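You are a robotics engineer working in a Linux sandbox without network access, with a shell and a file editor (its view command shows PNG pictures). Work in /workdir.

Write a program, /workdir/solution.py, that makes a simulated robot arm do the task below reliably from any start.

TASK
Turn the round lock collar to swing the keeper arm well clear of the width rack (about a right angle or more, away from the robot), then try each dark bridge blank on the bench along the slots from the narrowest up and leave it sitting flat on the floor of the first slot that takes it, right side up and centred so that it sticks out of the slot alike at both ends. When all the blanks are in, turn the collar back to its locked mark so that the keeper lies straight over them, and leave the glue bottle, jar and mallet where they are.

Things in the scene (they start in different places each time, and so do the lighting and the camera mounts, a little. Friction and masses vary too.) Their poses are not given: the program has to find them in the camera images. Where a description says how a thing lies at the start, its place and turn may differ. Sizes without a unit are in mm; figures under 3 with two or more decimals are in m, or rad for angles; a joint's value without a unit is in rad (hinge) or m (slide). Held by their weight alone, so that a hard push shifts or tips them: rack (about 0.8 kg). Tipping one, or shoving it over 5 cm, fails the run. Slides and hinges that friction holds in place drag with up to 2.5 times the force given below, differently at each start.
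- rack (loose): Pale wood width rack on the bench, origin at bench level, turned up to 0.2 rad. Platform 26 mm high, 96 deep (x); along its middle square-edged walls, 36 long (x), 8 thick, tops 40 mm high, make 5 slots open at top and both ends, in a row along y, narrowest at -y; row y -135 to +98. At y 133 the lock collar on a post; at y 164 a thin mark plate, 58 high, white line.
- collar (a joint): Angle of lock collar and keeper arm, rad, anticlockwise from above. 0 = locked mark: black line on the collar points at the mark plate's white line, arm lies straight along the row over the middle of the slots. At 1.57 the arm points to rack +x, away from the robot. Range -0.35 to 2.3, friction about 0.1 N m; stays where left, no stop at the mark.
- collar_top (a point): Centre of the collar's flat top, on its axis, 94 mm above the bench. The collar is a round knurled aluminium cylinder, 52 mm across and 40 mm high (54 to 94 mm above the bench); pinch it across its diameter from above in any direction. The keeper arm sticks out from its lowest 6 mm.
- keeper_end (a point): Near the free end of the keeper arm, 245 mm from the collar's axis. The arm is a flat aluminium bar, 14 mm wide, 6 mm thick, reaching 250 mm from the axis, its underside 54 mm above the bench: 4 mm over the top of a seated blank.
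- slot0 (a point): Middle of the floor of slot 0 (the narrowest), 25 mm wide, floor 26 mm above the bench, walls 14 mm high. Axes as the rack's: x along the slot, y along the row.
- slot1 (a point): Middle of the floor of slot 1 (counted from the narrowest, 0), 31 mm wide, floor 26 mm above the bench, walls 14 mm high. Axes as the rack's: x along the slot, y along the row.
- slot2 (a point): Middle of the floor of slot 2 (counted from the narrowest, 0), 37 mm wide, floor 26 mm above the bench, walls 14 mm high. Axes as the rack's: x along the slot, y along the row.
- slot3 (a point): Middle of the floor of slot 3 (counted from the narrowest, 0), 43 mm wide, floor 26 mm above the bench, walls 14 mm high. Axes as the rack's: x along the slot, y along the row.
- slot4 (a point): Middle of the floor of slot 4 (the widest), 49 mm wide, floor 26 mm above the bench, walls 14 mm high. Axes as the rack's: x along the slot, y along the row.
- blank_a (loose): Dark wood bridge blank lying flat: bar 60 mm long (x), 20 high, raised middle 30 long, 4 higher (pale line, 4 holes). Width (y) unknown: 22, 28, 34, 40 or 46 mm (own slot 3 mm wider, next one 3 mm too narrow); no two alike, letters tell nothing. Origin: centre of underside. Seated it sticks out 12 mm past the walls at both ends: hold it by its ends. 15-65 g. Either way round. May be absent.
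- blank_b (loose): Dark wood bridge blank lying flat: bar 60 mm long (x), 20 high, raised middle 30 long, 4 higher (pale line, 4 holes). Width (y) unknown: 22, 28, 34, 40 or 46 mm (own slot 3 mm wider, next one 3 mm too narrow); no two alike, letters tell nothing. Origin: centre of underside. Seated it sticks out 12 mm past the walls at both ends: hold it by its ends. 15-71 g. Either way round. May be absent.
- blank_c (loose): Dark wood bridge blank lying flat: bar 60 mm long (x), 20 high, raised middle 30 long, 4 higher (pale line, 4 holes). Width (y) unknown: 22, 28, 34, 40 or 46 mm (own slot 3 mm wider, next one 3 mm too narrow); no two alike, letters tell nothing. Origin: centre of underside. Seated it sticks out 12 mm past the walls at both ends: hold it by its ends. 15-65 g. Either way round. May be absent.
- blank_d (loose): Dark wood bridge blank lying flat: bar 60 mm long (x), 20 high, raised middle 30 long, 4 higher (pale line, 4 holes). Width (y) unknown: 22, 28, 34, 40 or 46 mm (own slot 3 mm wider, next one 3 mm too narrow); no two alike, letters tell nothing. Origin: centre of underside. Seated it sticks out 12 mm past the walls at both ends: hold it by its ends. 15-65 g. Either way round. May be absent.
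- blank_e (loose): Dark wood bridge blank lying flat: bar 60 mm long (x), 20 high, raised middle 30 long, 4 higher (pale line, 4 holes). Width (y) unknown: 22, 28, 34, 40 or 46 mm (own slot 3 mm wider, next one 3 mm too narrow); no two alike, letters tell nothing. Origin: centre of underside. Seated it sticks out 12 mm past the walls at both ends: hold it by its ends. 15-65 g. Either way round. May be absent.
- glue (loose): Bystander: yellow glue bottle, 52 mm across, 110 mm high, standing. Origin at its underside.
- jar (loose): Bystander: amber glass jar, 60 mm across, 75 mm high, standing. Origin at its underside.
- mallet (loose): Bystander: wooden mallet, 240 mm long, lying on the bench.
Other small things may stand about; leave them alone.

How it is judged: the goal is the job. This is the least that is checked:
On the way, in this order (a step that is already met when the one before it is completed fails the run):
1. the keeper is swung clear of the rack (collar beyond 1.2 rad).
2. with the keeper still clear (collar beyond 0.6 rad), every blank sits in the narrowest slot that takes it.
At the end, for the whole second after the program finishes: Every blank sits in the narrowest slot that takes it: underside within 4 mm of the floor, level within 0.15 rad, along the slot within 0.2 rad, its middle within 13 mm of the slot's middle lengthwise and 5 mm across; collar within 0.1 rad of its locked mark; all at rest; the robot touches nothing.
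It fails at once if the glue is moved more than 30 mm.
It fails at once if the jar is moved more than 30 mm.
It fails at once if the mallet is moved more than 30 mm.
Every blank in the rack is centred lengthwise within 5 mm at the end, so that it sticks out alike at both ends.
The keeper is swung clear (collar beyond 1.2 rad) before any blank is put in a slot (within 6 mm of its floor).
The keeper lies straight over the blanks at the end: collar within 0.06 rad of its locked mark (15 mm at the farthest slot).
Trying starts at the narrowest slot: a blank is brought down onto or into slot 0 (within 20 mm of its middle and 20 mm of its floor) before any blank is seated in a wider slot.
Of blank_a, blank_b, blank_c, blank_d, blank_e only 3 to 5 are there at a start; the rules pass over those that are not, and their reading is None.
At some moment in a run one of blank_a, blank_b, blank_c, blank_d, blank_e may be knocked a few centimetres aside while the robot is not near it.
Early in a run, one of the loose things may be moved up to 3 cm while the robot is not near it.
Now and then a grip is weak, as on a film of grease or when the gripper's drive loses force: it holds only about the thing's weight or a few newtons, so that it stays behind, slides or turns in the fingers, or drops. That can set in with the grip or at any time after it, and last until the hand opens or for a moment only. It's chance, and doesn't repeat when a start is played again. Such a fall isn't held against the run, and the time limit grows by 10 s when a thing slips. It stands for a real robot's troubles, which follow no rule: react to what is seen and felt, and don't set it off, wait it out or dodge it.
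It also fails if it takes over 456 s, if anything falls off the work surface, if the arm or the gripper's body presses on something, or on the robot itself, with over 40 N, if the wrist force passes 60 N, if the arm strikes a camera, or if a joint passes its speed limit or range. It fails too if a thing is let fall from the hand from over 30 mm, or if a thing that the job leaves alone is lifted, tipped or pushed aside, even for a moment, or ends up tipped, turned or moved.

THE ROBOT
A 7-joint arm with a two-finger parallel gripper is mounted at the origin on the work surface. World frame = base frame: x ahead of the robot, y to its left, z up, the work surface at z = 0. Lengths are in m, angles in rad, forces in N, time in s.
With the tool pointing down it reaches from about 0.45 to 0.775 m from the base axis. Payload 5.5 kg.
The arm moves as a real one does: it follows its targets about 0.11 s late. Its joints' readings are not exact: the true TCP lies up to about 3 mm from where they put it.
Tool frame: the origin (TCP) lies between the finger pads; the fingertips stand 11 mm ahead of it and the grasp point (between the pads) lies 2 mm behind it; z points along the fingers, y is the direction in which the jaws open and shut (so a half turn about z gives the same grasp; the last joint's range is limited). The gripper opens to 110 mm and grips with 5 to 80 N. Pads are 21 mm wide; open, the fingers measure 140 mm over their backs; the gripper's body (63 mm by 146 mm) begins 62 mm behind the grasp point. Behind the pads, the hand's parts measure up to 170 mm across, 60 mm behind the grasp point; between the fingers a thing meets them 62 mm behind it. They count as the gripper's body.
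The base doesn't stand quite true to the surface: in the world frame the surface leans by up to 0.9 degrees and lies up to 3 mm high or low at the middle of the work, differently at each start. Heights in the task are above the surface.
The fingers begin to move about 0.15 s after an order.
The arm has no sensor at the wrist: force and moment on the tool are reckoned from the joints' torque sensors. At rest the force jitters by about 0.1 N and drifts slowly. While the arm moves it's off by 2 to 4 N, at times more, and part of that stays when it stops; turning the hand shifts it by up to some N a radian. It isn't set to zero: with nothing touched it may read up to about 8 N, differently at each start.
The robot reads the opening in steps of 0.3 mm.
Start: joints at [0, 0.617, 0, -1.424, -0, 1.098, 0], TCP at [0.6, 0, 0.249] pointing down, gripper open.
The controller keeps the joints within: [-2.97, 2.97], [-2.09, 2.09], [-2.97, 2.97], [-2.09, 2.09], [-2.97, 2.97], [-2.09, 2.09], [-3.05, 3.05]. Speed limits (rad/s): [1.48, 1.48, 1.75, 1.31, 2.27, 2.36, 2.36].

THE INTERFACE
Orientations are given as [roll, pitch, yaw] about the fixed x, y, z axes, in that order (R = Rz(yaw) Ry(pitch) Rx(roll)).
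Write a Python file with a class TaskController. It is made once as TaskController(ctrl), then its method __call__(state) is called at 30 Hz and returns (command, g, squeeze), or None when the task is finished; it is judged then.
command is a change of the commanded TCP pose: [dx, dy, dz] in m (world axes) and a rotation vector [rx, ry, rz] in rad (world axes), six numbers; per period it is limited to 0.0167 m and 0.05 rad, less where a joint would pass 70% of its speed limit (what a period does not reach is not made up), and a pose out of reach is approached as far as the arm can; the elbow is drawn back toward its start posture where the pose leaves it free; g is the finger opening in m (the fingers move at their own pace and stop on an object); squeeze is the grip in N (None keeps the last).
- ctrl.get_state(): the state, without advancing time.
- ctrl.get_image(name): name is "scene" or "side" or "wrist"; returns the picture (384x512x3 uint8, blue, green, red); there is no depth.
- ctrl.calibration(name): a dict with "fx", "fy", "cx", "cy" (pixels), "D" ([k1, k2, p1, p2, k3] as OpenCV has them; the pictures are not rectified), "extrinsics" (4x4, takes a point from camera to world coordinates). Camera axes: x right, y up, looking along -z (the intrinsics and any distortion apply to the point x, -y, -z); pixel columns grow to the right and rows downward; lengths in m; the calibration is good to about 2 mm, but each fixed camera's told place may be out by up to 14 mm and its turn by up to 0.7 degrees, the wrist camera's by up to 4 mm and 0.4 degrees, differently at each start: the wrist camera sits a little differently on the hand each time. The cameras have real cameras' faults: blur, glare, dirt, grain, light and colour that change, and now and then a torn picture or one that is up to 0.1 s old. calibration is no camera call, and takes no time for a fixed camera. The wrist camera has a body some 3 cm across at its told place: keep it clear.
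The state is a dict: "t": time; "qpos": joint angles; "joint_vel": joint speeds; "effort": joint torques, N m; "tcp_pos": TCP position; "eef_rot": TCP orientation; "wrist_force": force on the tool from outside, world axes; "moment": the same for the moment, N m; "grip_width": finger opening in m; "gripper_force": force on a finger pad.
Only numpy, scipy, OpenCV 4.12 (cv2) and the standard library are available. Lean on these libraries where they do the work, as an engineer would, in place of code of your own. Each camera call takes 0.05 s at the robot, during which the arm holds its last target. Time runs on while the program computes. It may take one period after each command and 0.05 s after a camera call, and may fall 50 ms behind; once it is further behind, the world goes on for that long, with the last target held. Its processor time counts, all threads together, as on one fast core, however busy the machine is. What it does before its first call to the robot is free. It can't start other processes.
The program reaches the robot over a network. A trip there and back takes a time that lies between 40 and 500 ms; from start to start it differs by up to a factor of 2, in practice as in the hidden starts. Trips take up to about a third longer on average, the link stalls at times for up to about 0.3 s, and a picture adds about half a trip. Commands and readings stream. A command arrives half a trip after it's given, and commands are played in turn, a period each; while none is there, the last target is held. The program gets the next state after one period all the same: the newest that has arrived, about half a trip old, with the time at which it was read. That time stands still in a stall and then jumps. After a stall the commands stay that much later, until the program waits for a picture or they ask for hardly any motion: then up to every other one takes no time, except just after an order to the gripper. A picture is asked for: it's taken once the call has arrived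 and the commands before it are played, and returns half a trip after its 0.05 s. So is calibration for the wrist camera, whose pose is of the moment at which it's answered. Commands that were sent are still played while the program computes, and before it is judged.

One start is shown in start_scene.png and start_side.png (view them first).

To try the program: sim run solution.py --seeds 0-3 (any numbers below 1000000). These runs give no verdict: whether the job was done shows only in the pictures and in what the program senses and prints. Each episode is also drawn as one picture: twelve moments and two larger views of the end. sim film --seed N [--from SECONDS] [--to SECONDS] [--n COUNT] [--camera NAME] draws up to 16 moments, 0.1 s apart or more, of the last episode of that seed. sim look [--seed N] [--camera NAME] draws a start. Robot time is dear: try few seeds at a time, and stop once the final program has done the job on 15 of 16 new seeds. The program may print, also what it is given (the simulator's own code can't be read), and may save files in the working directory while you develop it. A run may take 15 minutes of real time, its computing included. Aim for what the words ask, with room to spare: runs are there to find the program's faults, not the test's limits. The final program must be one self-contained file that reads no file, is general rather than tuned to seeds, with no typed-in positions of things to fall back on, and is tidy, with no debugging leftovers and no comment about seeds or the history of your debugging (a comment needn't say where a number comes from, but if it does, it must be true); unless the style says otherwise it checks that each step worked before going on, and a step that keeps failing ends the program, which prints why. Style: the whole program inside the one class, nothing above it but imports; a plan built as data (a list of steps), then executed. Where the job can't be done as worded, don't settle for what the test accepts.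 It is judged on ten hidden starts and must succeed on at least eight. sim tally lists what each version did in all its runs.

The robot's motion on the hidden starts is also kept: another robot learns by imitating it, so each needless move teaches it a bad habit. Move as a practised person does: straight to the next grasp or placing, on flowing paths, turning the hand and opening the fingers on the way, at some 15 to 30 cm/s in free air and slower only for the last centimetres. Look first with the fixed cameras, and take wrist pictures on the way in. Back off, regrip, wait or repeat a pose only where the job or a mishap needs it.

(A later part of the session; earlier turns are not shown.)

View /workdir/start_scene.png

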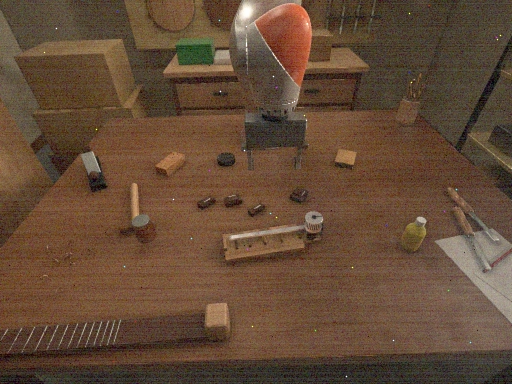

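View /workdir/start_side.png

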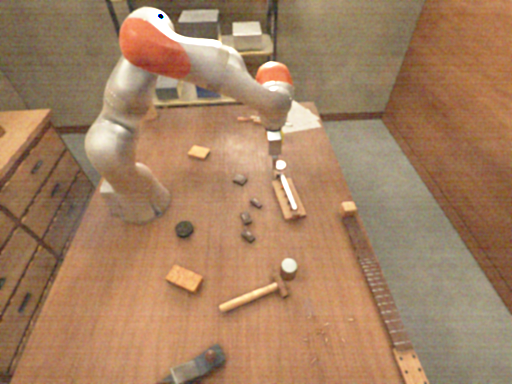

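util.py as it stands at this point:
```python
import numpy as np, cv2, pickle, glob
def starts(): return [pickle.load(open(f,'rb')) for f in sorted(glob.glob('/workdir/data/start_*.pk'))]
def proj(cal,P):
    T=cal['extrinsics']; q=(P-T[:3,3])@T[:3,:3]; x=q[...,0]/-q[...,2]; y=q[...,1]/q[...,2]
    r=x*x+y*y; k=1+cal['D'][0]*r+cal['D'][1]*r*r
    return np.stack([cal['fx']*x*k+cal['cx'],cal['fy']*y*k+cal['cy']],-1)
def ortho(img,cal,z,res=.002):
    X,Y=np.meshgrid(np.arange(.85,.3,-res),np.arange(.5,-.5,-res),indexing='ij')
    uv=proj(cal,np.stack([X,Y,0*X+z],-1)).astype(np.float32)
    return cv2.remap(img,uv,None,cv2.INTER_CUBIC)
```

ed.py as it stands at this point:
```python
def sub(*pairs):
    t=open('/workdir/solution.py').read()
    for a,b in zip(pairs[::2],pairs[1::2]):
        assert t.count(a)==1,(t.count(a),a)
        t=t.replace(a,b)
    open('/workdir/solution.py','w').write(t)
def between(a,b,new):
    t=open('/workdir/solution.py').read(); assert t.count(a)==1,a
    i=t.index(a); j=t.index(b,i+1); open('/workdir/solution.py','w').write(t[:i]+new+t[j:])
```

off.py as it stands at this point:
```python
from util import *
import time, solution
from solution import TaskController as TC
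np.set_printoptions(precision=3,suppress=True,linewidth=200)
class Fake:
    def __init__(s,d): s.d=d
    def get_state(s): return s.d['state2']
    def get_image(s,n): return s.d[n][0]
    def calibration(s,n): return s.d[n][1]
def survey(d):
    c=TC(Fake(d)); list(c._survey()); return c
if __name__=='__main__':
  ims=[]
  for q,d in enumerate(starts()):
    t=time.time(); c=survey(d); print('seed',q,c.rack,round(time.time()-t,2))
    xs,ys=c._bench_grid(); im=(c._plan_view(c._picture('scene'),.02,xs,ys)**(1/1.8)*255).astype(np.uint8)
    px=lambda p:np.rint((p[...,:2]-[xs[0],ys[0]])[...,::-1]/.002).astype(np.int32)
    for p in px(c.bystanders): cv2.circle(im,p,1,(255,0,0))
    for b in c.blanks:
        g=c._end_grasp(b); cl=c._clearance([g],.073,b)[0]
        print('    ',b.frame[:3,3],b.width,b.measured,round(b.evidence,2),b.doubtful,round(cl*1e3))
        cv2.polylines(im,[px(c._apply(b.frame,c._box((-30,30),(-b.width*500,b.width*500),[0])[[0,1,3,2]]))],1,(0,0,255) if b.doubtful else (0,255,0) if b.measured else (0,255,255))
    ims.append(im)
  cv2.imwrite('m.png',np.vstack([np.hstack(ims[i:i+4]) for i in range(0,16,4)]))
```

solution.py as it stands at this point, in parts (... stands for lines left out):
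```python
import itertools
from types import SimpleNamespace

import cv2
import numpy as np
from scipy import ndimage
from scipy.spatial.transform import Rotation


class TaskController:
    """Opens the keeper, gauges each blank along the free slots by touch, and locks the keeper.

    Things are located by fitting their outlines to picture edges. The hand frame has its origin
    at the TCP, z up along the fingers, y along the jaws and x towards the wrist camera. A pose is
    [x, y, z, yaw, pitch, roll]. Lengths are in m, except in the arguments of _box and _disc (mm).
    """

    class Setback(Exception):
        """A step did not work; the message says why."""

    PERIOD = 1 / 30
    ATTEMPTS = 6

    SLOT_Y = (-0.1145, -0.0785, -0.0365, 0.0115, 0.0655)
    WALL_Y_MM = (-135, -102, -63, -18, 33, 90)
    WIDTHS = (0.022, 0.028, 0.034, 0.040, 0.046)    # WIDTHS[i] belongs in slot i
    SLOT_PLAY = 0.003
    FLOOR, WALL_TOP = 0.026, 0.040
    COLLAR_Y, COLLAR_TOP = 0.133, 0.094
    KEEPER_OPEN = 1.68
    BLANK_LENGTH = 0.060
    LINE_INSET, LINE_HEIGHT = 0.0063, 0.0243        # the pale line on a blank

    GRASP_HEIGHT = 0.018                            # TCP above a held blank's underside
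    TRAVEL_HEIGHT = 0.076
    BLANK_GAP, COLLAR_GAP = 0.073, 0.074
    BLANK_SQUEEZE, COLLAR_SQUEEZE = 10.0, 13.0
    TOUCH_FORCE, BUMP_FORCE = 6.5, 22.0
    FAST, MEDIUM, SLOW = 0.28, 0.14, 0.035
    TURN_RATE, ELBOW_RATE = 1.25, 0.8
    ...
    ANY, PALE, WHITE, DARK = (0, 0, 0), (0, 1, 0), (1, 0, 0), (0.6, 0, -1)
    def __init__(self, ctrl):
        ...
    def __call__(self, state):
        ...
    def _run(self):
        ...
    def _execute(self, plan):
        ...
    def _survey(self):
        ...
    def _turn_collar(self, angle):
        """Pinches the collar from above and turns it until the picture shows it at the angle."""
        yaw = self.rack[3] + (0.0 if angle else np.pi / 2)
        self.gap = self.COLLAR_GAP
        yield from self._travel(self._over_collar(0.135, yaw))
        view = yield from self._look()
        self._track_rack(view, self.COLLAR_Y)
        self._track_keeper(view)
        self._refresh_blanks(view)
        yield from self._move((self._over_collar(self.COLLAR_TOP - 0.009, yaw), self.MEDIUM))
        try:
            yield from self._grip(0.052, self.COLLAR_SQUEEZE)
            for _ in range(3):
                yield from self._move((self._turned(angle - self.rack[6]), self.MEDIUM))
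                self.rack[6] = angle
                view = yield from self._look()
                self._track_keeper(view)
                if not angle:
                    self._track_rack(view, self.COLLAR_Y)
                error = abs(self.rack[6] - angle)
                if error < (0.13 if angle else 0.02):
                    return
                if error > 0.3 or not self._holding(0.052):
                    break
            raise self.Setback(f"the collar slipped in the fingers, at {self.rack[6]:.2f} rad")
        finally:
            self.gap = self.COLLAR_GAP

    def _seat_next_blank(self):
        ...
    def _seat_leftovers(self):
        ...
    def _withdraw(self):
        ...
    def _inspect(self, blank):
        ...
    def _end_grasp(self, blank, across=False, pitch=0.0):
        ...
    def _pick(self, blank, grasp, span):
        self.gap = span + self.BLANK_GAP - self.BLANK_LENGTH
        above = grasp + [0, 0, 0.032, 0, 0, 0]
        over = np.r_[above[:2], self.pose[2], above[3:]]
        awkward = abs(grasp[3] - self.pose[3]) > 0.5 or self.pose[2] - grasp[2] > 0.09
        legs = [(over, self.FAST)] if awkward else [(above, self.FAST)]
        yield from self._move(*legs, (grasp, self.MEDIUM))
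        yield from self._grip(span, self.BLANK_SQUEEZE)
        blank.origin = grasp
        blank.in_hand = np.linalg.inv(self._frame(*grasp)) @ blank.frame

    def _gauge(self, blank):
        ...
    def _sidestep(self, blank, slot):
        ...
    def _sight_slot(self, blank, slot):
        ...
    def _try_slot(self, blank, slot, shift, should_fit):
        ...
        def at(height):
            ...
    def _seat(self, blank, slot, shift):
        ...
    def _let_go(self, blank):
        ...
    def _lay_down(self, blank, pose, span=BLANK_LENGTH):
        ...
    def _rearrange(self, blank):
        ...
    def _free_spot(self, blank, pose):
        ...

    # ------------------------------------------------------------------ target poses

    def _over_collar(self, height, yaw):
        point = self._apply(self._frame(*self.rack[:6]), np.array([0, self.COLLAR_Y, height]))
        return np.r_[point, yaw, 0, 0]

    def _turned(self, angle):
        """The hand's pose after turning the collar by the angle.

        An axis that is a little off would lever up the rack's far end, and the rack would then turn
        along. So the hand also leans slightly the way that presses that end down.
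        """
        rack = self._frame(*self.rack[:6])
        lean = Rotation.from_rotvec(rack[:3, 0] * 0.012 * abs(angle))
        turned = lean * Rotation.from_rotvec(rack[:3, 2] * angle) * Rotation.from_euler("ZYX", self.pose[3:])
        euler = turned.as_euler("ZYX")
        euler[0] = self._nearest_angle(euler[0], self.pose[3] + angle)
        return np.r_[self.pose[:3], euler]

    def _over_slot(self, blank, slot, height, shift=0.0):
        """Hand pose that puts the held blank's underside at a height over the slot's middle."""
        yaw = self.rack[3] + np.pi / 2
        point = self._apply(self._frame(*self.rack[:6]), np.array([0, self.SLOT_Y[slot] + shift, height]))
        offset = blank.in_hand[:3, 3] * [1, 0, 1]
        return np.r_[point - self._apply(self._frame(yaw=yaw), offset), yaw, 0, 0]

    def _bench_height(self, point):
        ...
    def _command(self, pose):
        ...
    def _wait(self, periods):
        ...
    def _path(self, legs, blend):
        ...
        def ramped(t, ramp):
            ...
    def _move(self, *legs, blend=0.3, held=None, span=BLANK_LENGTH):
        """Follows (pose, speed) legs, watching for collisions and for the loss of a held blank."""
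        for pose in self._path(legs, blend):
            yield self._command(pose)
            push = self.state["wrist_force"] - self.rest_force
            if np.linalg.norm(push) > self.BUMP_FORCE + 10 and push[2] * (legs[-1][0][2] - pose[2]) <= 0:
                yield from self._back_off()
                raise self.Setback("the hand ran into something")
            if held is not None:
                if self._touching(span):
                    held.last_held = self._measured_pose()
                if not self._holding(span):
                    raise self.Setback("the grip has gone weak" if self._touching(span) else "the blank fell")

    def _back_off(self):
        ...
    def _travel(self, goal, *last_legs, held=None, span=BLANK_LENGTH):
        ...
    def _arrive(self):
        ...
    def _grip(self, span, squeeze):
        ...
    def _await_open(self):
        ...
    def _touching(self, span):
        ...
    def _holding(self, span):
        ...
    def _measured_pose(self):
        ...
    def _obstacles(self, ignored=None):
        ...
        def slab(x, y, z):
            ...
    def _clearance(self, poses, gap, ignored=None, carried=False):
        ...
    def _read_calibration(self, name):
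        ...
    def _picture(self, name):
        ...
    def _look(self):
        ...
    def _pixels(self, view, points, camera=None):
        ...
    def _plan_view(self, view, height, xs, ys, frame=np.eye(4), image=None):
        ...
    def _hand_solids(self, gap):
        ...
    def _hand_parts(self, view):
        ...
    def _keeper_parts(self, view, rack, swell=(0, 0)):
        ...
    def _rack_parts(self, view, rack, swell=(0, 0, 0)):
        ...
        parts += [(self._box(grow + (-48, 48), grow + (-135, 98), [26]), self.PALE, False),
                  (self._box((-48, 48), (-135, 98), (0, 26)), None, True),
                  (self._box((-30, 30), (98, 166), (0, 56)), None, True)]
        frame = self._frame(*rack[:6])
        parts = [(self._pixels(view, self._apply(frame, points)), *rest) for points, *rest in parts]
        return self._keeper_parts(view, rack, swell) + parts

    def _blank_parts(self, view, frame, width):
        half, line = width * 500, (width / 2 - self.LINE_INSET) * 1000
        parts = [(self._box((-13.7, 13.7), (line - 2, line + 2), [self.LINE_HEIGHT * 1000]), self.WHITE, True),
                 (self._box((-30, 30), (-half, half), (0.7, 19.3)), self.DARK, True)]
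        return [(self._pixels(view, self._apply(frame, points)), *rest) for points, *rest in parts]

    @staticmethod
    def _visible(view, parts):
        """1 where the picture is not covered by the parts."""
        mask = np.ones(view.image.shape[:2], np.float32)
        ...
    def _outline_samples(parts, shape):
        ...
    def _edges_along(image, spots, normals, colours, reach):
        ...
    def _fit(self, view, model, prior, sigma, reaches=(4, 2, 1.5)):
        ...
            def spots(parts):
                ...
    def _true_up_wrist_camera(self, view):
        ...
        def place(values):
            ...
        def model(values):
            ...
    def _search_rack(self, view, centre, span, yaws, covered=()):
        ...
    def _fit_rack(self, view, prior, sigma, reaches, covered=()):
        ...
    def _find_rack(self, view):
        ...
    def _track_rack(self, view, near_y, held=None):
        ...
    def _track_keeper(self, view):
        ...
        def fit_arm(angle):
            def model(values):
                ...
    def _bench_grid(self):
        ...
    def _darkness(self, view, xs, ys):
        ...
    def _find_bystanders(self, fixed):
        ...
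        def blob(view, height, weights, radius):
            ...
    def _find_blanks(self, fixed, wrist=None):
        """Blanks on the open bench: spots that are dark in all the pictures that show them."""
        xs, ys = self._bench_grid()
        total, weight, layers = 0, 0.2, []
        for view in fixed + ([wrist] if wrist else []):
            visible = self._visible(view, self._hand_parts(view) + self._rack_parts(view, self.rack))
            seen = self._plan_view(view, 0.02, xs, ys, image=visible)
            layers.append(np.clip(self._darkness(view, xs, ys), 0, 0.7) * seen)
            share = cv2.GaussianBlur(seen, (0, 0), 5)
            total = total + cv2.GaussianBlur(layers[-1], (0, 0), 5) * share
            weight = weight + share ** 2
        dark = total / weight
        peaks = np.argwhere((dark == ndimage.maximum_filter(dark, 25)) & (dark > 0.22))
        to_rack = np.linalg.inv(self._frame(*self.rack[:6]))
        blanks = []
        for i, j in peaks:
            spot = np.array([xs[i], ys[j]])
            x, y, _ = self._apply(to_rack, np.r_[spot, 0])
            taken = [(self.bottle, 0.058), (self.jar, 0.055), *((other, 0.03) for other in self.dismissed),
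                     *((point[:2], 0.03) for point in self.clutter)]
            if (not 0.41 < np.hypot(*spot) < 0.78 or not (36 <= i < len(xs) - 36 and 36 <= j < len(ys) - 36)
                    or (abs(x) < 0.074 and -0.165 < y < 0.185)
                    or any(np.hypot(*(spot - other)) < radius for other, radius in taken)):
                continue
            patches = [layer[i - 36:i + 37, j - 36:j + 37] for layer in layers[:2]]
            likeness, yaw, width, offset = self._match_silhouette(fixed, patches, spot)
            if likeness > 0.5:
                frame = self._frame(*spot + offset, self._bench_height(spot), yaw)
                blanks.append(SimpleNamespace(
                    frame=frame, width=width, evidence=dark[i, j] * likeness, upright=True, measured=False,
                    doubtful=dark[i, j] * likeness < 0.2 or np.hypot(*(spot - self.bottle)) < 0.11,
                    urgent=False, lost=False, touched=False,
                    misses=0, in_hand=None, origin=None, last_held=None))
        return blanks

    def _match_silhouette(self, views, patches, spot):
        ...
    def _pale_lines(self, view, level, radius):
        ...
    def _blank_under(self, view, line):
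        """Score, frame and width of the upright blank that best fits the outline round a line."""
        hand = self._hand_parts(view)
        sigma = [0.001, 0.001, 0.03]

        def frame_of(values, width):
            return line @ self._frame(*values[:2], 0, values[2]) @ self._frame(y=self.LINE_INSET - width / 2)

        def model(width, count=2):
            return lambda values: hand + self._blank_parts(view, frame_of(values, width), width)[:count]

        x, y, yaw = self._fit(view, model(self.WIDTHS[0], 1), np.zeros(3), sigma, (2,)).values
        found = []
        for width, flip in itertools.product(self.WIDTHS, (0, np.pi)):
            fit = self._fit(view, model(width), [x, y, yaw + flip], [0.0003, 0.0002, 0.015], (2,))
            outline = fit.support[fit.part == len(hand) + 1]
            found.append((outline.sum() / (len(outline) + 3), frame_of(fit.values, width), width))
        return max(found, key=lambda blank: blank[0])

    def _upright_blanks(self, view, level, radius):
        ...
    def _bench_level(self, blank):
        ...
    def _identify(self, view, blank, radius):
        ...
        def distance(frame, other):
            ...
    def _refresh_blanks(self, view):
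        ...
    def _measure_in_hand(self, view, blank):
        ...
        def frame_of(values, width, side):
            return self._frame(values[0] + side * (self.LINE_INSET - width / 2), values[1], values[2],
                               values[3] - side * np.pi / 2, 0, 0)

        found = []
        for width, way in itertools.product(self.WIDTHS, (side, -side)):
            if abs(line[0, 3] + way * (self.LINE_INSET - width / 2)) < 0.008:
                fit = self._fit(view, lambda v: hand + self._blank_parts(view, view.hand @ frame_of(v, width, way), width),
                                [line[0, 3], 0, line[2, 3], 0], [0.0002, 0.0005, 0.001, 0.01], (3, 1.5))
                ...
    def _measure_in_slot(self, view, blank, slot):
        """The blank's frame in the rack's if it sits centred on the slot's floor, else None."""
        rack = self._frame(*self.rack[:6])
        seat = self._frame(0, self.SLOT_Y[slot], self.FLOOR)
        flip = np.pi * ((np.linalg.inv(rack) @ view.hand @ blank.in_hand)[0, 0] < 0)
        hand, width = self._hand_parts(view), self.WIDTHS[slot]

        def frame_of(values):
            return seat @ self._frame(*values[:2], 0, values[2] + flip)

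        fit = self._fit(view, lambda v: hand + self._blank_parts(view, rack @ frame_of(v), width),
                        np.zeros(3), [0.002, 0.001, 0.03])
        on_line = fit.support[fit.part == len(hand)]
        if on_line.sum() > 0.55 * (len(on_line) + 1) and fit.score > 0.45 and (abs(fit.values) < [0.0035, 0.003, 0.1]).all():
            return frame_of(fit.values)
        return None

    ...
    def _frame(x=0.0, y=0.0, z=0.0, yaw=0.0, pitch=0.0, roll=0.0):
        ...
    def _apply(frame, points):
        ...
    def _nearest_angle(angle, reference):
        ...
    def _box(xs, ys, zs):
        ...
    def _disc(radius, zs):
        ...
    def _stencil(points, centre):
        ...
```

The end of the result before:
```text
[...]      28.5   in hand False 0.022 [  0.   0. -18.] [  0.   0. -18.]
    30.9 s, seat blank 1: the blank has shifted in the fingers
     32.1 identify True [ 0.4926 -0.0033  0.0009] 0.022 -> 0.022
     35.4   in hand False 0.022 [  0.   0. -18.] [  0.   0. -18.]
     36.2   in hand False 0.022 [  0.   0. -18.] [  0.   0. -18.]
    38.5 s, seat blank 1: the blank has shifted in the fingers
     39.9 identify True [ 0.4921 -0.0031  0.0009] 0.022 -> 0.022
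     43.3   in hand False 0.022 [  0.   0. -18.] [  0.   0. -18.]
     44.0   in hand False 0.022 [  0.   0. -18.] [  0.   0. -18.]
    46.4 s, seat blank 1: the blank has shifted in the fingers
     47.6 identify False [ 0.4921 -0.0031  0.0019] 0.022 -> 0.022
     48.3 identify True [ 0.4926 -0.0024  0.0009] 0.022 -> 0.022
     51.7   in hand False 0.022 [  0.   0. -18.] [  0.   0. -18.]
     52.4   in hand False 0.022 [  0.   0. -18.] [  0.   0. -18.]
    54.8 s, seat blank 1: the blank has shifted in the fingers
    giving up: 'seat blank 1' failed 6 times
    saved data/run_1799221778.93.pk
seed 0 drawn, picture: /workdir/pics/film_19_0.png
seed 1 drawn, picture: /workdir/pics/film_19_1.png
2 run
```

```bash
cd /workdir; wc -l solution.py; cat > rep.py <<'E'
from util import *
import copy,sys
from solution import TaskController as TC
np.set_printoptions(precision=2,suppress=True,linewidth=200)
def runs(): return sorted(glob.glob('/workdir/data/run_*.pk'))
class R(TC):
    def _fit(s,v,m,*a,**k):
        f=super()._fit(v,m,*a,**k); f.parts=m(f.values); s.fits.append(f); return f
def calls(f,kinds):
    rec,log,cams=pickle.load(open(f,'rb'))
    for r in rec:
        for what,data in r['calls']:
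            if what not in kinds: continue
            class F:
                get_state=staticmethod(lambda:r['state']); get_image=staticmethod(lambda n:r['raw'])
            c=R(F); c.cameras=cams; c.fits=[]
            a,c.rack,c.seated,c.blanks,c.bottle,c.jar,c.bystanders=copy.deepcopy(data)
            yield c,c._picture(r['name']),what,a,r['state']['t']
def draw(c,v,parts,k=2,crop=(100,100,420,310),txt='',sup=None,gam=1/2.2):
    im=cv2.resize((np.clip(v.image,0,1)**gam*255).astype(np.uint8),None,fx=k,fy=k,interpolation=cv2.INTER_CUBIC)
    e=c._outline_samples(parts,(384,512)); uv=np.vstack([p[0] for p in parts]); P=uv[e[:,0].astype(int)]*(1-e[:,2:3])+uv[e[:,1].astype(int)]*e[:,2:3]
    if len(P):
      off,st=c._edges_along(v.image,P,e[:,3:5],e[:,5:8],2); ok=(st*(abs(off)<1.3)).sum(1)>.2
      for p,o in zip(P,ok): cv2.circle(im,tuple(np.rint(((p+.5)*k-.5)*4).astype(int).tolist()),4,(0,255,0) if o else (255,0,255),-1,cv2.LINE_AA,2)
    im=im[crop[1]*k:crop[3]*k,crop[0]*k:crop[2]*k].copy(); cv2.putText(im,txt,(4,16),0,.55,(255,255,0),1,cv2.LINE_AA); return im
def sheet(ims,n,f='m.png'):
    ims=ims+[ims[0]*0]*(-len(ims)%n); cv2.imwrite(f,np.vstack([np.hstack(ims[i:i+n]) for i in range(0,len(ims),n)]))
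E
python3 - <<'E'
from rep import *
ims=[]
for f in runs():
  for n,(c,v,w,a,t) in enumerate(calls(f,('hand','identify'))):
    b=a[0]
    if w=='hand' and t<23:
        print(c._measure_in_hand(v,b),[(x.values*1e3,round(x.score,2)) for x in c.fits]); ims.append(draw(c,v,c._hand_parts(v)+c._blank_parts(v,v.hand@b.in_hand,b.width)+c._rack_parts(v,c.rack),crop=(130,60,450,310)))
    if w=='identify' and a[1]>.03 and (t<12 or 23<t<24 or 36<t<36.5):
        print(c._identify(v,*a)); ims.append(draw(c,v,c._hand_parts(v)+c._blank_parts(v,b.frame,b.width),crop=(130,60,450,310)))
sheet(ims,3)
E
```

View /workdir/m.png

```text
1043 solution.py
True
False [(array([ -5.07,   0.47, -16.96,   4.09]), np.float64(0.61)), (array([ -4.51,   0.35, -17.15,  25.  ]), np.float64(0.34)), (array([ -4.78,   0.45, -16.87,   1.93]), np.float64(0.31))]
False [(array([ -5.06,   0.43, -16.89,   2.02]), np.float64(0.58)), (array([ -4.44,   0.27, -17.52,  34.63]), np.float64(0.34)), (array([ -4.77,   0.5 , -16.81,   0.45]), np.float64(0.31))]
False [(array([ -4.97,   0.42, -17.29,   4.56]), np.float64(0.55)), (array([ -4.49,   0.32, -17.5 ,  21.59]), np.float64(0.36)), (array([ -4.78,   0.41, -17.25,  -1.82]), np.float64(0.31))]
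False
True
False [(array([ -5.05,   0.1 , -18.06,   0.15]), np.float64(0.55)), (array([ -4.59,   0.03, -18.76,  -7.61]), np.float64(0.41)), (array([ -4.65,   0.04, -18.84,   4.9 ]), np.float64(0.35))]
False [(array([ -5.04,   0.3 , -17.93,  -1.45]), np.float64(0.53)), (array([ -4.59,   0.1 , -18.82,  -6.49]), np.float64(0.4)), (array([ -4.6 ,   0.16, -18.9 ,   2.34]), np.float64(0.35))]
False
```

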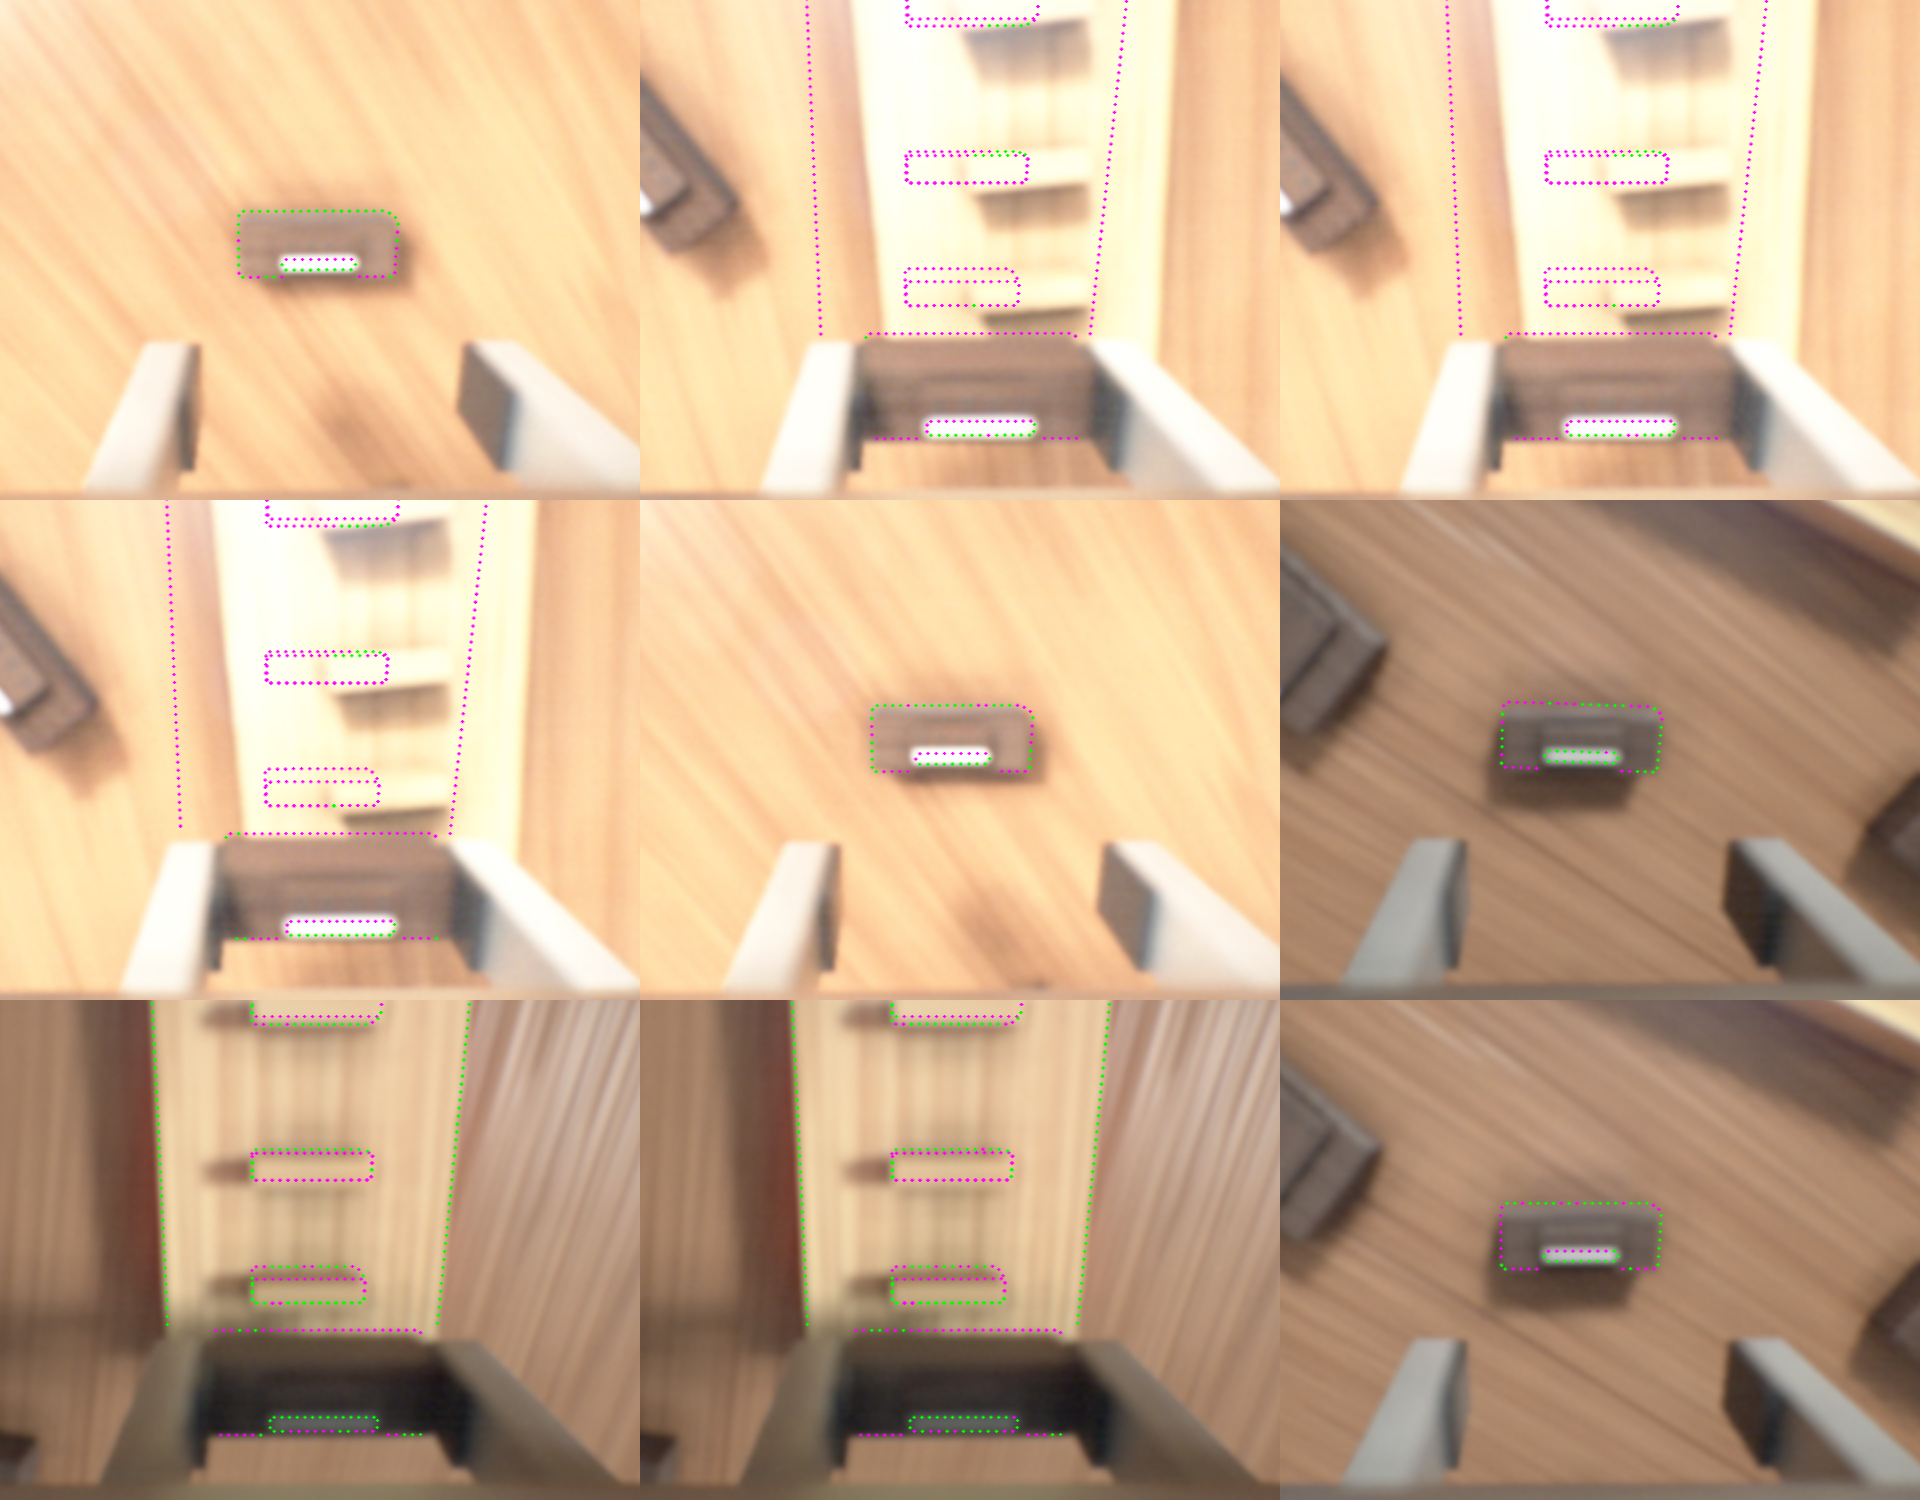

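```bash
cd /workdir; python3 - <<'E'
from rep import *
ims=[]
for f in runs():
  for n,(c,v,w,a,t) in enumerate(calls(f,('hand',))):
    if n in(0,4):
        ims.append(draw(c,v,c._hand_parts(v),k=5,crop=(210,205,380,305),gam=1/2.6))
        b=a[0]
        for nm,p in [('nearbot',(.011,0)),('neartop',(.011,.02)),('line',(-.0047,.0243)),('fartop',(-.011,.02))]:
            print(nm,c._pixels(v,c._apply(v.hand,np.array([p[0],0,p[1]-.018])))[1].round(1),end=' ')
        print(); 
        for cols in((250,260),(290,310)):
            g=v.image[222:292,cols[0]:cols[1]].mean(1); print((g[:,1]*100).round().astype(int))
  rec,log,cams=pickle.load(open(f,'rb'))
  for st,p,g in log[::4]:
    if 4.4<st['t']<8.6: print(round(st['t'],1),round(st['eef_rot'][2],2),st['wrist_force'].round(1),st['moment'].round(2),round(st['gripper_force'],1))
sheet(ims,2)
E
```

View /workdir/m.png

```text
nearbot 225.8 neartop 241.4 line 273.6 fartop 279.5 
[89 89 88 87 83 77 66 53 43 36 34 34 35 35 35 35 35 35 35 35 35 34 33 32 31 29 27 25 25 24 24 23 22 22 22 23 22 21 20 19 18 17 17 16 17 17 18 18 18 18 18 17 17 17 17 18 20 25 32 43 54 63 67 69 69 69
 69 68 68 68]
[ 61  65  68  70  68  63  54  45  38  33  32  31  32  31  31  31  31  32  32  32  32  31  29  27  25  24  22  22  23  25  26  27  28  28  28  28  27  26  24  23  23  23  22  24  32  48  68  86  96
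  99 100 100 100 100  97  89  73  54  38  33  36  41  43  43  43  43  42  41  40  40]
nearbot 225.8 neartop 241.4 line 273.6 fartop 279.5 
[90 89 88 84 79 69 55 43 37 34 33 34 35 35 35 35 35 36 35 34 33 32 31 30 28 26 25 24 23 23 23 23 23 22 22 23 22 21 20 19 18 17 17 17 17 18 18 18 18 17 16 16 17 17 17 19 22 29 41 52 61 66 68 68 68 68
 68 68 68 68]
[ 59  61  62  60  56  50  43  37  34  32  31  31  31  32  32  32  32  32  32  30  29  27  26  24  22  21  21  22  24  26  28  28  28  28  27  26  25  23  23  23  23  22  24  30  44  64  83  94  99
 100 100 100 100  98  91  77  58  41  34  38  43  46  46  45  44  43  42  41  41  40]
4.5 2.94 [ 2.3  2.  -2.4] [ 0.53 -0.48  0.05] 0.0
4.5 2.94 [ 2.3  2.2 -2.4] [ 0.48 -0.45  0.05] 0.0
4.7 2.94 [ 1.9  2.6 -3.7] [ 0.58 -0.35  0.01] 0.0
4.9 2.94 [ 1.7  1.7 -5.2] [ 0.46 -0.4   0.05] 0.0
5.0 2.94 [ 1.9  2.  -4.3] [ 0.56 -0.39  0.03] 0.0
5.1 2.94 [ 1.7 -0.8 -5.3] [ 0.16 -0.63 -0.  ] 13.0
5.2 2.94 [ 1.1  0.3 -3.9] [ 0.49 -0.35  0.  ] 13.0
5.4 2.94 [ 1.1  0.3 -3.8] [ 0.5  -0.35  0.  ] 13.0
5.5 2.94 [ 1.1  0.2 -3.8] [ 0.48 -0.36 -0.05] 13.0
5.7 2.97 [ 1.5  0.2 -3.3] [ 0.52 -0.41 -0.15] 13.0
5.8 3.06 [ 0.4  1.4 -2.3] [ 0.94 -0.15 -0.18] 13.0
5.9 -3.12 [ 0.   2.1 -1.4] [ 1.16 -0.01 -0.14] 13.1
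6.1 -2.9 [-1.7  3.9 -1.3] [ 1.49  0.48 -0.18] 13.1
6.2 -2.75 [-2.3  3.8 -1.4] [ 1.46  0.7  -0.18] 13.1
6.3 -2.6 [-4.   4.  -1.1] [ 1.43  1.08 -0.21] 13.1
6.4 -2.46 [-5.3  3.3  0.3] [ 1.21  1.43 -0.25] 13.1
6.6 -2.23 [-7.6  2.9  1.9] [ 0.99  1.89 -0.28] 13.1
6.7 -2.08 [-8.5  3.9  1.9] [ 1.1   2.23 -0.23] 13.1
6.9 -1.91 [-12.2   3.    2.4] [ 0.81  2.8  -0.27] 13.1
7.0 -1.75 [-13.7   1.9   3.9] [ 0.49  3.15 -0.27] 13.1
7.1 -1.65 [-14.8   1.5   4.7] [ 0.4   3.24 -0.22] 13.1
7.7 -1.61 [-11.3   2.3   1.6] [ 0.43  2.61 -0.21] 13.1
7.8 -1.61 [-11.4   1.9   1.7] [ 0.43  2.63 -0.19] 13.1
8.0 -1.61 [-4.5 -0.7 -4.2] [-0.16  1.05 -0.11] 0.0
8.1 -1.61 [-5.2 -1.  -3.8] [-0.18  1.09 -0.1 ] 0.0
8.2 -1.61 [-5.  -1.1 -3.7] [-0.19  1.09 -0.11] 0.0
8.3 -1.61 [-5.3 -1.  -3.8] [-0.19  1.1  -0.11] 0.0
8.5 -1.61 [-3.5 -2.3 -7.4] [-0.32  0.94 -0.13] 0.0
nearbot 224.1 neartop 239.4 line 271.6 fartop 277.7 
[15 14 13 12 10  9  7  7  7  6  6  6  6  6  6  6  6  5  5  5  5  4  4  4  4  3  3  3  3  3  3  2  2  2  2  2  2  2  2  2  2  2  2  2  2  2  2  2  2  2  2  2  2  2  4  6 11 15 19 21 23 23 22 22 22 22
 22 22 22 22]
[37 37 34 30 25 19 14 10  8  7  7  7  7  7  7  6  6  6  5  5  4  4  4  3  3  3  2  2  2  2  3  3  3  3  3  3  3  3  2  2  2  2  3  4  5  7  9 10 11 12 11 10  9  8  7  9 12 16 19 21 22 22 22 22 22 22
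 22 22 22 22]
nearbot 224.1 neartop 239.4 line 271.6 fartop 277.7 
[15 14 13 11 10  9  7  7  6  6  6  6  6  6  6  6  6  6  5  5  4  4  4  4  4  3  3  3  3  2  2  2  2  2  2  2  2  2  2  2  2  2  2  2  2  2  2  2  2  2  2  2  2  2  4  6 10 15 19 21 23 23 23 23 23 23
 23 23 22 22]
[36 36 33 28 22 17 12  9  8  7  7  7  6  6  6  6  6  5  5  5  4  4  3  3  3  2  2  2  3  3  3  3  3  3  3  3  3  2  2  2  2  3  3  5  6  8 10 11 12 12 11 10  9  8  8  9 13 17 20 22 22 22 22 22 22 22
 22 22 22 22]
4.6 -2.96 [ 0.2 -2.3 -1.8] [-0.07 -0.16  0.19] 0.0
4.8 -2.96 [ 0.1 -1.8 -1.9] [-0.07 -0.16  0.17] 0.0
4.9 -2.96 [ 0.3 -2.3 -1.9] [-0.07 -0.15  0.18] 0.0
5.0 -2.96 [ 0.1 -2.2 -1.3] [-0.08 -0.15  0.18] 0.0
5.2 -2.96 [ 0.6 -0.8  1.7] [-0.02 -0.    0.06] 0.0
5.3 -2.96 [ 0.4 -1.2  0.4] [-0.02  0.01  0.08] 0.0
5.4 -2.96 [ 1.1 -2.3 -0.5] [-0.05  0.05  0.18] 0.0
5.6 -2.96 [ 0.8 -2.  -0.3] [-0.06  0.01  0.17] 0.0
5.7 -2.96 [ 0.2 -1.9  0.4] [-0.05  0.04  0.17] 0.0
5.8 -2.96 [-0.6 -2.4  1.6] [-0.07  0.15  0.19] 13.0
6.0 -2.96 [-0.5 -2.4  1.8] [-0.08  0.16  0.18] 13.0
6.1 -2.96 [-0.7 -2.4  1.9] [-0.08  0.16  0.19] 13.0
6.2 -2.96 [-0.6 -2.4  1.7] [-0.08  0.16  0.18] 13.0
6.4 -2.95 [-0.8 -2.3  1.6] [-0.07  0.17 -0.08] 13.0
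6.5 -2.89 [ 0.4 -1.3  1.6] [ 0.16  0.14 -0.12] 13.0
6.6 -2.75 [0.4 1.5 2.8] [ 0.73  0.37 -0.18] 13.0
6.8 -2.58 [-1.4  3.3  4.6] [ 1.18  0.81 -0.12] 13.0
6.9 -2.43 [-2.   7.   5.7] [ 1.54  1.07 -0.23] 13.0
7.0 -2.25 [-2.   6.9  7.1] [ 1.54  1.35 -0.09] 13.0
7.2 -2.07 [-5.   7.7  6.3] [ 1.53  1.51 -0.2 ] 13.0
7.3 -1.91 [-5.8  6.8  7. ] [ 1.24  1.54 -0.24] 13.0
7.4 -1.76 [-7.   7.6  9.4] [ 1.23  1.79 -0.23] 13.0
7.6 -1.58 [-8.8  8.6  9.5] [ 1.13  1.87 -0.27] 13.0
8.3 -1.47 [-4.9  8.6  7.5] [ 1.11  1.39 -0.11] 13.0
8.4 -1.47 [-4.8  8.5  7.6] [ 1.07  1.36 -0.08] 13.0
8.5 -1.47 [-4.8  8.2  7.4] [ 1.    1.34 -0.11] 13.0
```

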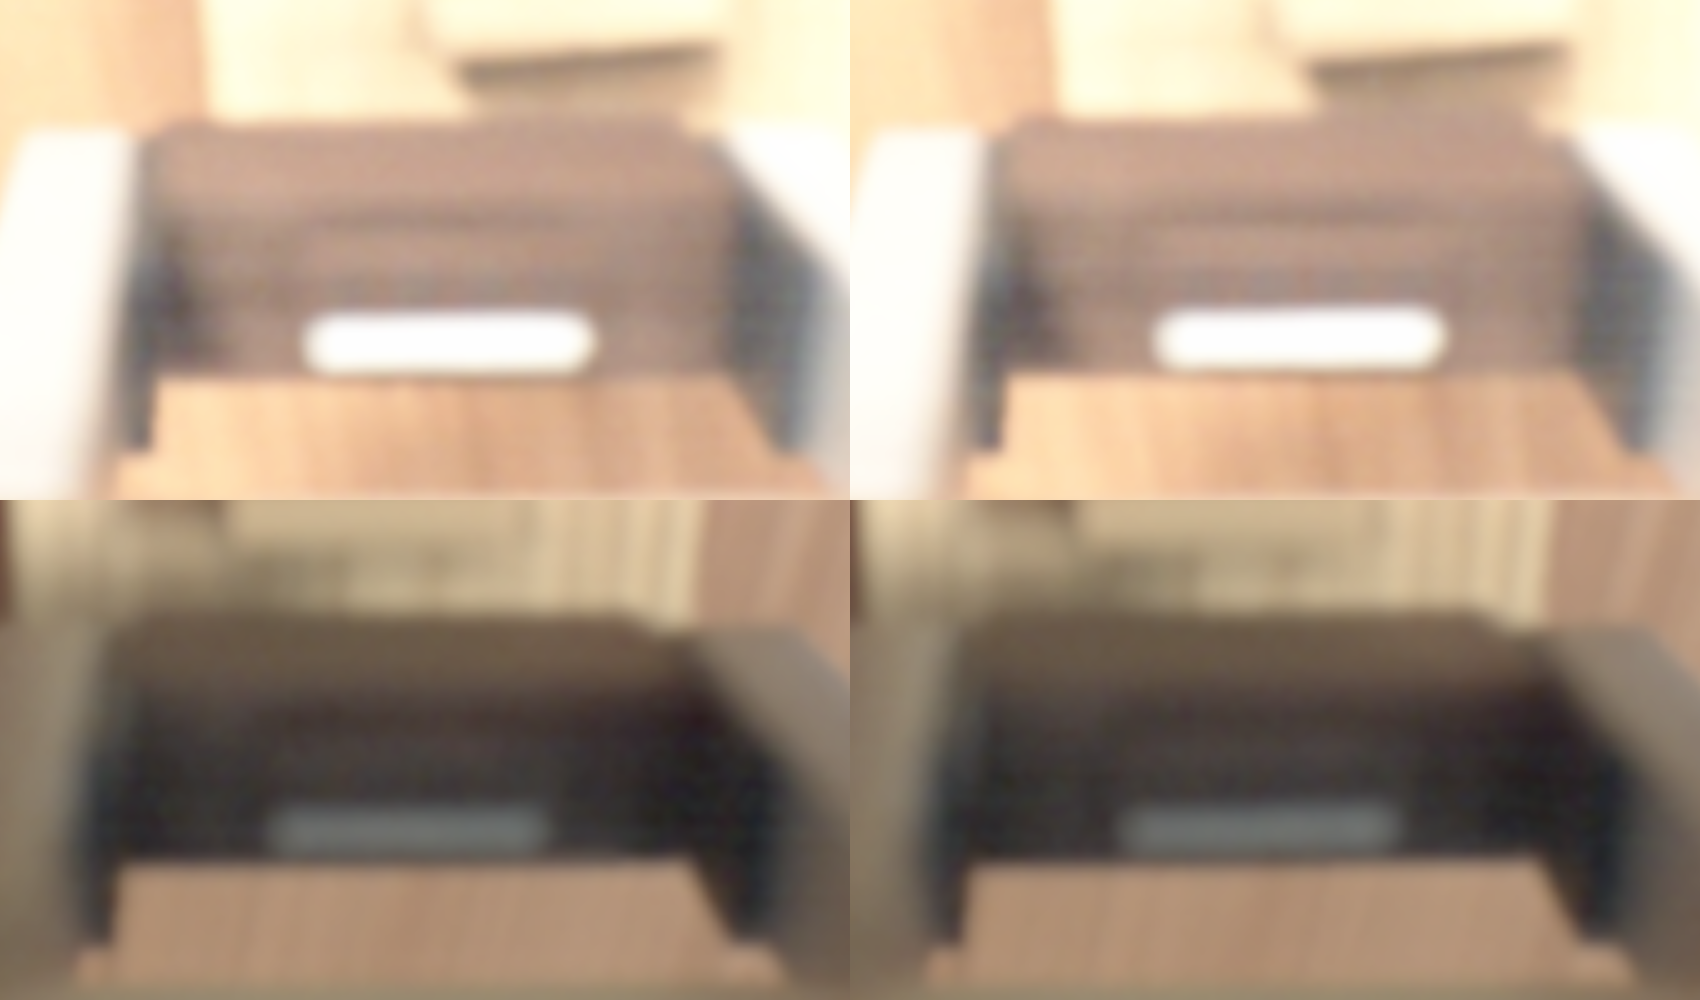

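```bash
cd /workdir; python3 - <<'E'
from ed import *
sub('0.0063, 0.0243 ','0.0073, 0.0243 ',
'''    def _blank_parts(self, view, frame, width):
        half, line = width * 500, (width / 2 - self.LINE_INSET) * 1000
        parts = [(self._box((-13.7, 13.7), (line - 2, line + 2), [self.LINE_HEIGHT * 1000]), self.WHITE, True),
                 (self._box((-30, 30), (-half, half), (0.7, 19.3)), self.DARK, True)]
''','''    def _blank_parts(self, view, frame, width, swell=0.0):
        """The pale line, swollen by glare (mm), and the bar, a little low for its rounded edges."""
        half, sides = width * 500, np.array([-1, 1])
        line = self._box(sides * (13.8 + swell), half - self.LINE_INSET * 1000 + sides * (2.2 + swell),
                         [self.LINE_HEIGHT * 1000])
        parts = [(line, self.WHITE, True), (self._box((-30, 30), sides * half, (1.4, 18.6)), self.DARK, True)]
''',
'sigma = [0.001, 0.001, 0.03]\n','sigma = [0.001, 0.001, 0.03, 0.7]\n',
'frame_of(values, width), width)[:count]','frame_of(values, width), width, values[3])[:count]',
'x, y, yaw = self._fit(view, model(self.WIDTHS[0], 1), np.zeros(3), sigma, (2,)).values','x, y, yaw, swell = self._fit(view, model(self.WIDTHS[0], 1), np.zeros(4), sigma, (2,)).values',
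'[x, y, yaw + flip], [0.0003, 0.0002, 0.015], (2,))','[x, y, yaw + flip, swell], [0.0003, 0.0002, 0.015, 0.2], (2,))',
'view.hand @ frame_of(v, width, way), width),','view.hand @ frame_of(v, width, way), width, v[4]),',
'[line[0, 3], 0, line[2, 3], 0], [0.0002, 0.0005, 0.001, 0.01], (3, 1.5))','[line[0, 3], 0, line[2, 3], 0, 0], [0.0002, 0.0005, 0.001, 0.01, 0.7], (3, 1.5))',
'''rack @ frame_of(v), width),
                        np.zeros(3), [0.002, 0.001, 0.03])''','''rack @ frame_of(v), width, v[3]),
                        np.zeros(4), [0.002, 0.001, 0.03, 0.7])''',
'(abs(fit.values) < [0.0035, 0.003, 0.1])','(abs(fit.values[:3]) < [0.0035, 0.003, 0.1])',
'''    PERIOD = 1 / 30
''','''    class Blank:
        """What is known of a blank that is still to be seated."""

        def __init__(self, frame, width, doubtful):
            self.frame, self.width = frame, width
            self.doubtful = doubtful                # perhaps only a shadow
            self.misses = 0                         # wrist pictures that failed to confirm it
            self.measured = False                   # by the wrist camera
            self.upright = True
            self.urgent = False                     # to be dealt with first after a mishap
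            self.lost = False                       # its place is only a guess
            self.touched = False                    # it rests on the walls of a slot
            self.in_hand = None                     # its frame in the hand's while it is held
            self.origin = None                      # the pose at which it was grasped
            self.last_held = None                   # the pose at which it was last felt

    PERIOD = 1 / 30
''',
'        blank.origin = grasp\n','        blank.origin = blank.last_held = grasp\n',
"yield from self._move((self._turned(angle - self.rack[6]), self.MEDIUM))","yield from self._follow(self._turning_path(angle - self.rack[6]))",
'''        """Follows (pose, speed) legs, watching for collisions and for the loss of a held blank."""
        for pose in self._path(legs, blend):
''','''        yield from self._follow(self._path(legs, blend), held, span)

    def _follow(self, path, held=None, span=BLANK_LENGTH):
        """Follows the path, watching for collisions and for the loss of a held blank."""
        for pose in path:
''','(legs[-1][0][2] - pose[2])','(path[-1][2] - pose[2])',
)
between('                blanks.append(SimpleNamespace(','        return blanks','''                doubtful = dark[i, j] * likeness < 0.2 or np.hypot(*(spot - self.bottle)) < 0.11
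                blanks.append(self.Blank(frame, width, doubtful))
''')
between('    def _turned','    def _over_slot','''    def _turning_path(self, angle):
        """Hand poses that turn the collar by the angle about its own axis.

        An axis that is a little off would lever up the rack's far end, and the rack would then turn
        along. So the hand also leans slightly the way that presses that end down.
        """
        rack = self._frame(*self.rack[:6])
        path = self._path([(self.pose + [0, 0, 0, angle, 0, 0], self.MEDIUM)], 0)
        turns = path[:, 3:4] - self.pose[3]
        lean = Rotation.from_rotvec(rack[:3, 0] * self.LEAN * abs(turns))
        hand = lean * Rotation.from_rotvec(rack[:3, 2] * turns) * Rotation.from_euler("ZYX", self.pose[3:])
        euler = hand.as_euler("ZYX")
        return np.c_[path[:, :3], self._nearest_angle(euler[:, 0], path[:, 3]), euler[:, 1:]]

''')
sub('    KEEPER_OPEN = 1.68\n','    KEEPER_OPEN = 1.68\n    LEAN, YAW0 = 0.012, 0.0\n','yaw = self.rack[3] + (0.0 if angle else np.pi / 2)','yaw = self.rack[3] + self.YAW0 + (0.0 if angle else np.pi / 2)')
E
sed -i 's/,round(b.evidence,2)//' off.py
cat > exptail.py <<'E'
class TaskController(Base):
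    def _run(s):
        np.set_printoptions(precision=2,suppress=True)
        yield from s._survey()
        def meas():
            v=s._picture('scene'); r=s.rack.copy(); r[[0,1,3]]=s._search_rack(v,s.rack[:2],(.05,.05),s.rack[3]+np.arange(-.6,.6,.03))
            return s._fit_rack(v,r,[.004,.004,1e-4,.03,1e-4,1e-4,.1],(3,2,1.5)).values[[0,1,3,6]]
        a=meas()
        for s.LEAN,s.YAW0,s.COLLAR_SQUEEZE in VAR:
          for ang in (1.68,0):
            try: yield from s._turn_collar(ang)
            except s.Setback as e: print(e)
            f=s.state['wrist_force'],s.state['moment']; yield from s._await_open(); yield from s._wait(3)
            F=f[0]-s.state['wrist_force']; M=f[1]-s.state['moment']
            yield from s._move((s._over_collar(.135,s.pose[3]),.2))
            b=meas(); print((s.LEAN,s.YAW0,s.COLLAR_SQUEEZE),ang,'rack moved',((b-a)[:3]*1e3).round(),'collar',s.rack[6].round(3),'F',F,'M',M-np.cross([0,0,-.22],F)); s.rack[3]+=b[2]-a[2]; s.rack[6]-=(b[2]-a[2])*(ang>0); s.rack[:2]+=(b-a)[:2]; a=b
E
(sed 's/^class TaskController:/class Base:/' solution.py; echo "VAR=[(.012,0,13),(0,0,13),(.012,0,7),(0,.5,9)]"; cat exptail.py) > exp.py; sim run exp.py --seeds 0-1
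```

```text
seed 0: ran (59.75 s, 4.63 s of it while the program computed)
  peaks (forces smoothed over 0.04 s; joint_speed as a share of its limit): {'wrist_N': 12.78, 'joint_speed': 0.52}
  printed:
    (0.012, 0, 13) 1.68 rack moved [  1.   2. -13.] collar 1.666 F [-4.51  1.38  5.02] M [ 0.04  0.49 -0.12]
    the keeper is not clear in the picture
    (0.012, 0, 13) 0 rack moved [-1. -2. 13.] collar 0.0 F [ 1.64 -6.47  4.8 ] M [-0.48  0.21  0.15]
    (0, 0, 13) 1.68 rack moved [  1.   2. -10.] collar 1.668 F [-4.59  5.02  5.14] M [-0.14  0.37 -0.15]
    the keeper is not clear in the picture
    (0, 0, 13) 0 rack moved [-1. -1. 15.] collar 0.0 F [ 0.21 -5.04  0.54] M [-0.31  0.12  0.17]
    (0.012, 0, 7) 1.68 rack moved [  2.   2. -17.] collar 1.633 F [-4.37  3.27  2.15] M [-0.02  0.17 -0.13]
    the keeper is not clear in the picture
    (0.012, 0, 7) 0 rack moved [-1. -2. 23.] collar 0.0 F [ 0.58 -9.09  6.72] M [-0.09  0.12  0.17]
    the keeper is not clear in the picture
    (0, 0.5, 9) 1.68 rack moved [  1.   3. -13.] collar 1.68 F [-5.81  0.6   4.1 ] M [-0.21  0.24 -0.16]
    (0, 0.5, 9) 0 rack moved [-1. -2. 20.] collar 0.001 F [ 1.3  -5.04  0.99] M [-0.21 -0.06  0.19]
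seed 1: ran (62.4 s, 4.44 s of it while the program computed)
  peaks (forces smoothed over 0.04 s; joint_speed as a share of its limit): {'wrist_N': 13.54, 'joint_speed': 0.49}
  printed:
    (0.012, 0, 13) 1.68 rack moved [ -1.  -2. -47.] collar 1.676 F [-6.39  4.36  5.22] M [-0.1   0.21 -0.21]
    (0.012, 0, 13) 0 rack moved [11.  1. 74.] collar -0.009 F [ 4.44 -5.15  3.58] M [-0.51  0.16  0.24]
    (0, 0, 13) 1.68 rack moved [-10.  -2. -76.] collar 1.673 F [-7.97  3.85  6.74] M [-0.22  0.13 -0.23]
    (0, 0, 13) 0 rack moved [ 9.  1. 67.] collar -0.019 F [ 1.74 -3.11 -1.54] M [-0.33  0.01  0.24]
    the keeper is not clear in the picture
    (0.012, 0, 7) 1.68 rack moved [ -5. -11. -66.] collar 1.68 F [-3.61  1.83 -0.18] M [-0.17  0.1  -0.23]
    (0.012, 0, 7) 0 rack moved [ 8.  4. 73.] collar -0.003 F [ 4.49 -3.33  2.7 ] M [-0.07 -0.11  0.22]
    the keeper is not clear in the picture
    (0, 0.5, 9) 1.68 rack moved [ -9.  -3. -65.] collar 1.68 F [-6.33 -1.42  5.36] M [-0.09 -0.01 -0.19]
    (0, 0.5, 9) 0 rack moved [ 9.  5. 53.] collar -0.017 F [ 2.22 -1.47 -2.96] M [0.   0.01 0.24]
seed 0 drawn, picture: /workdir/pics/film_21_0.png
seed 1 drawn, picture: /workdir/pics/film_21_1.png
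2 run
```

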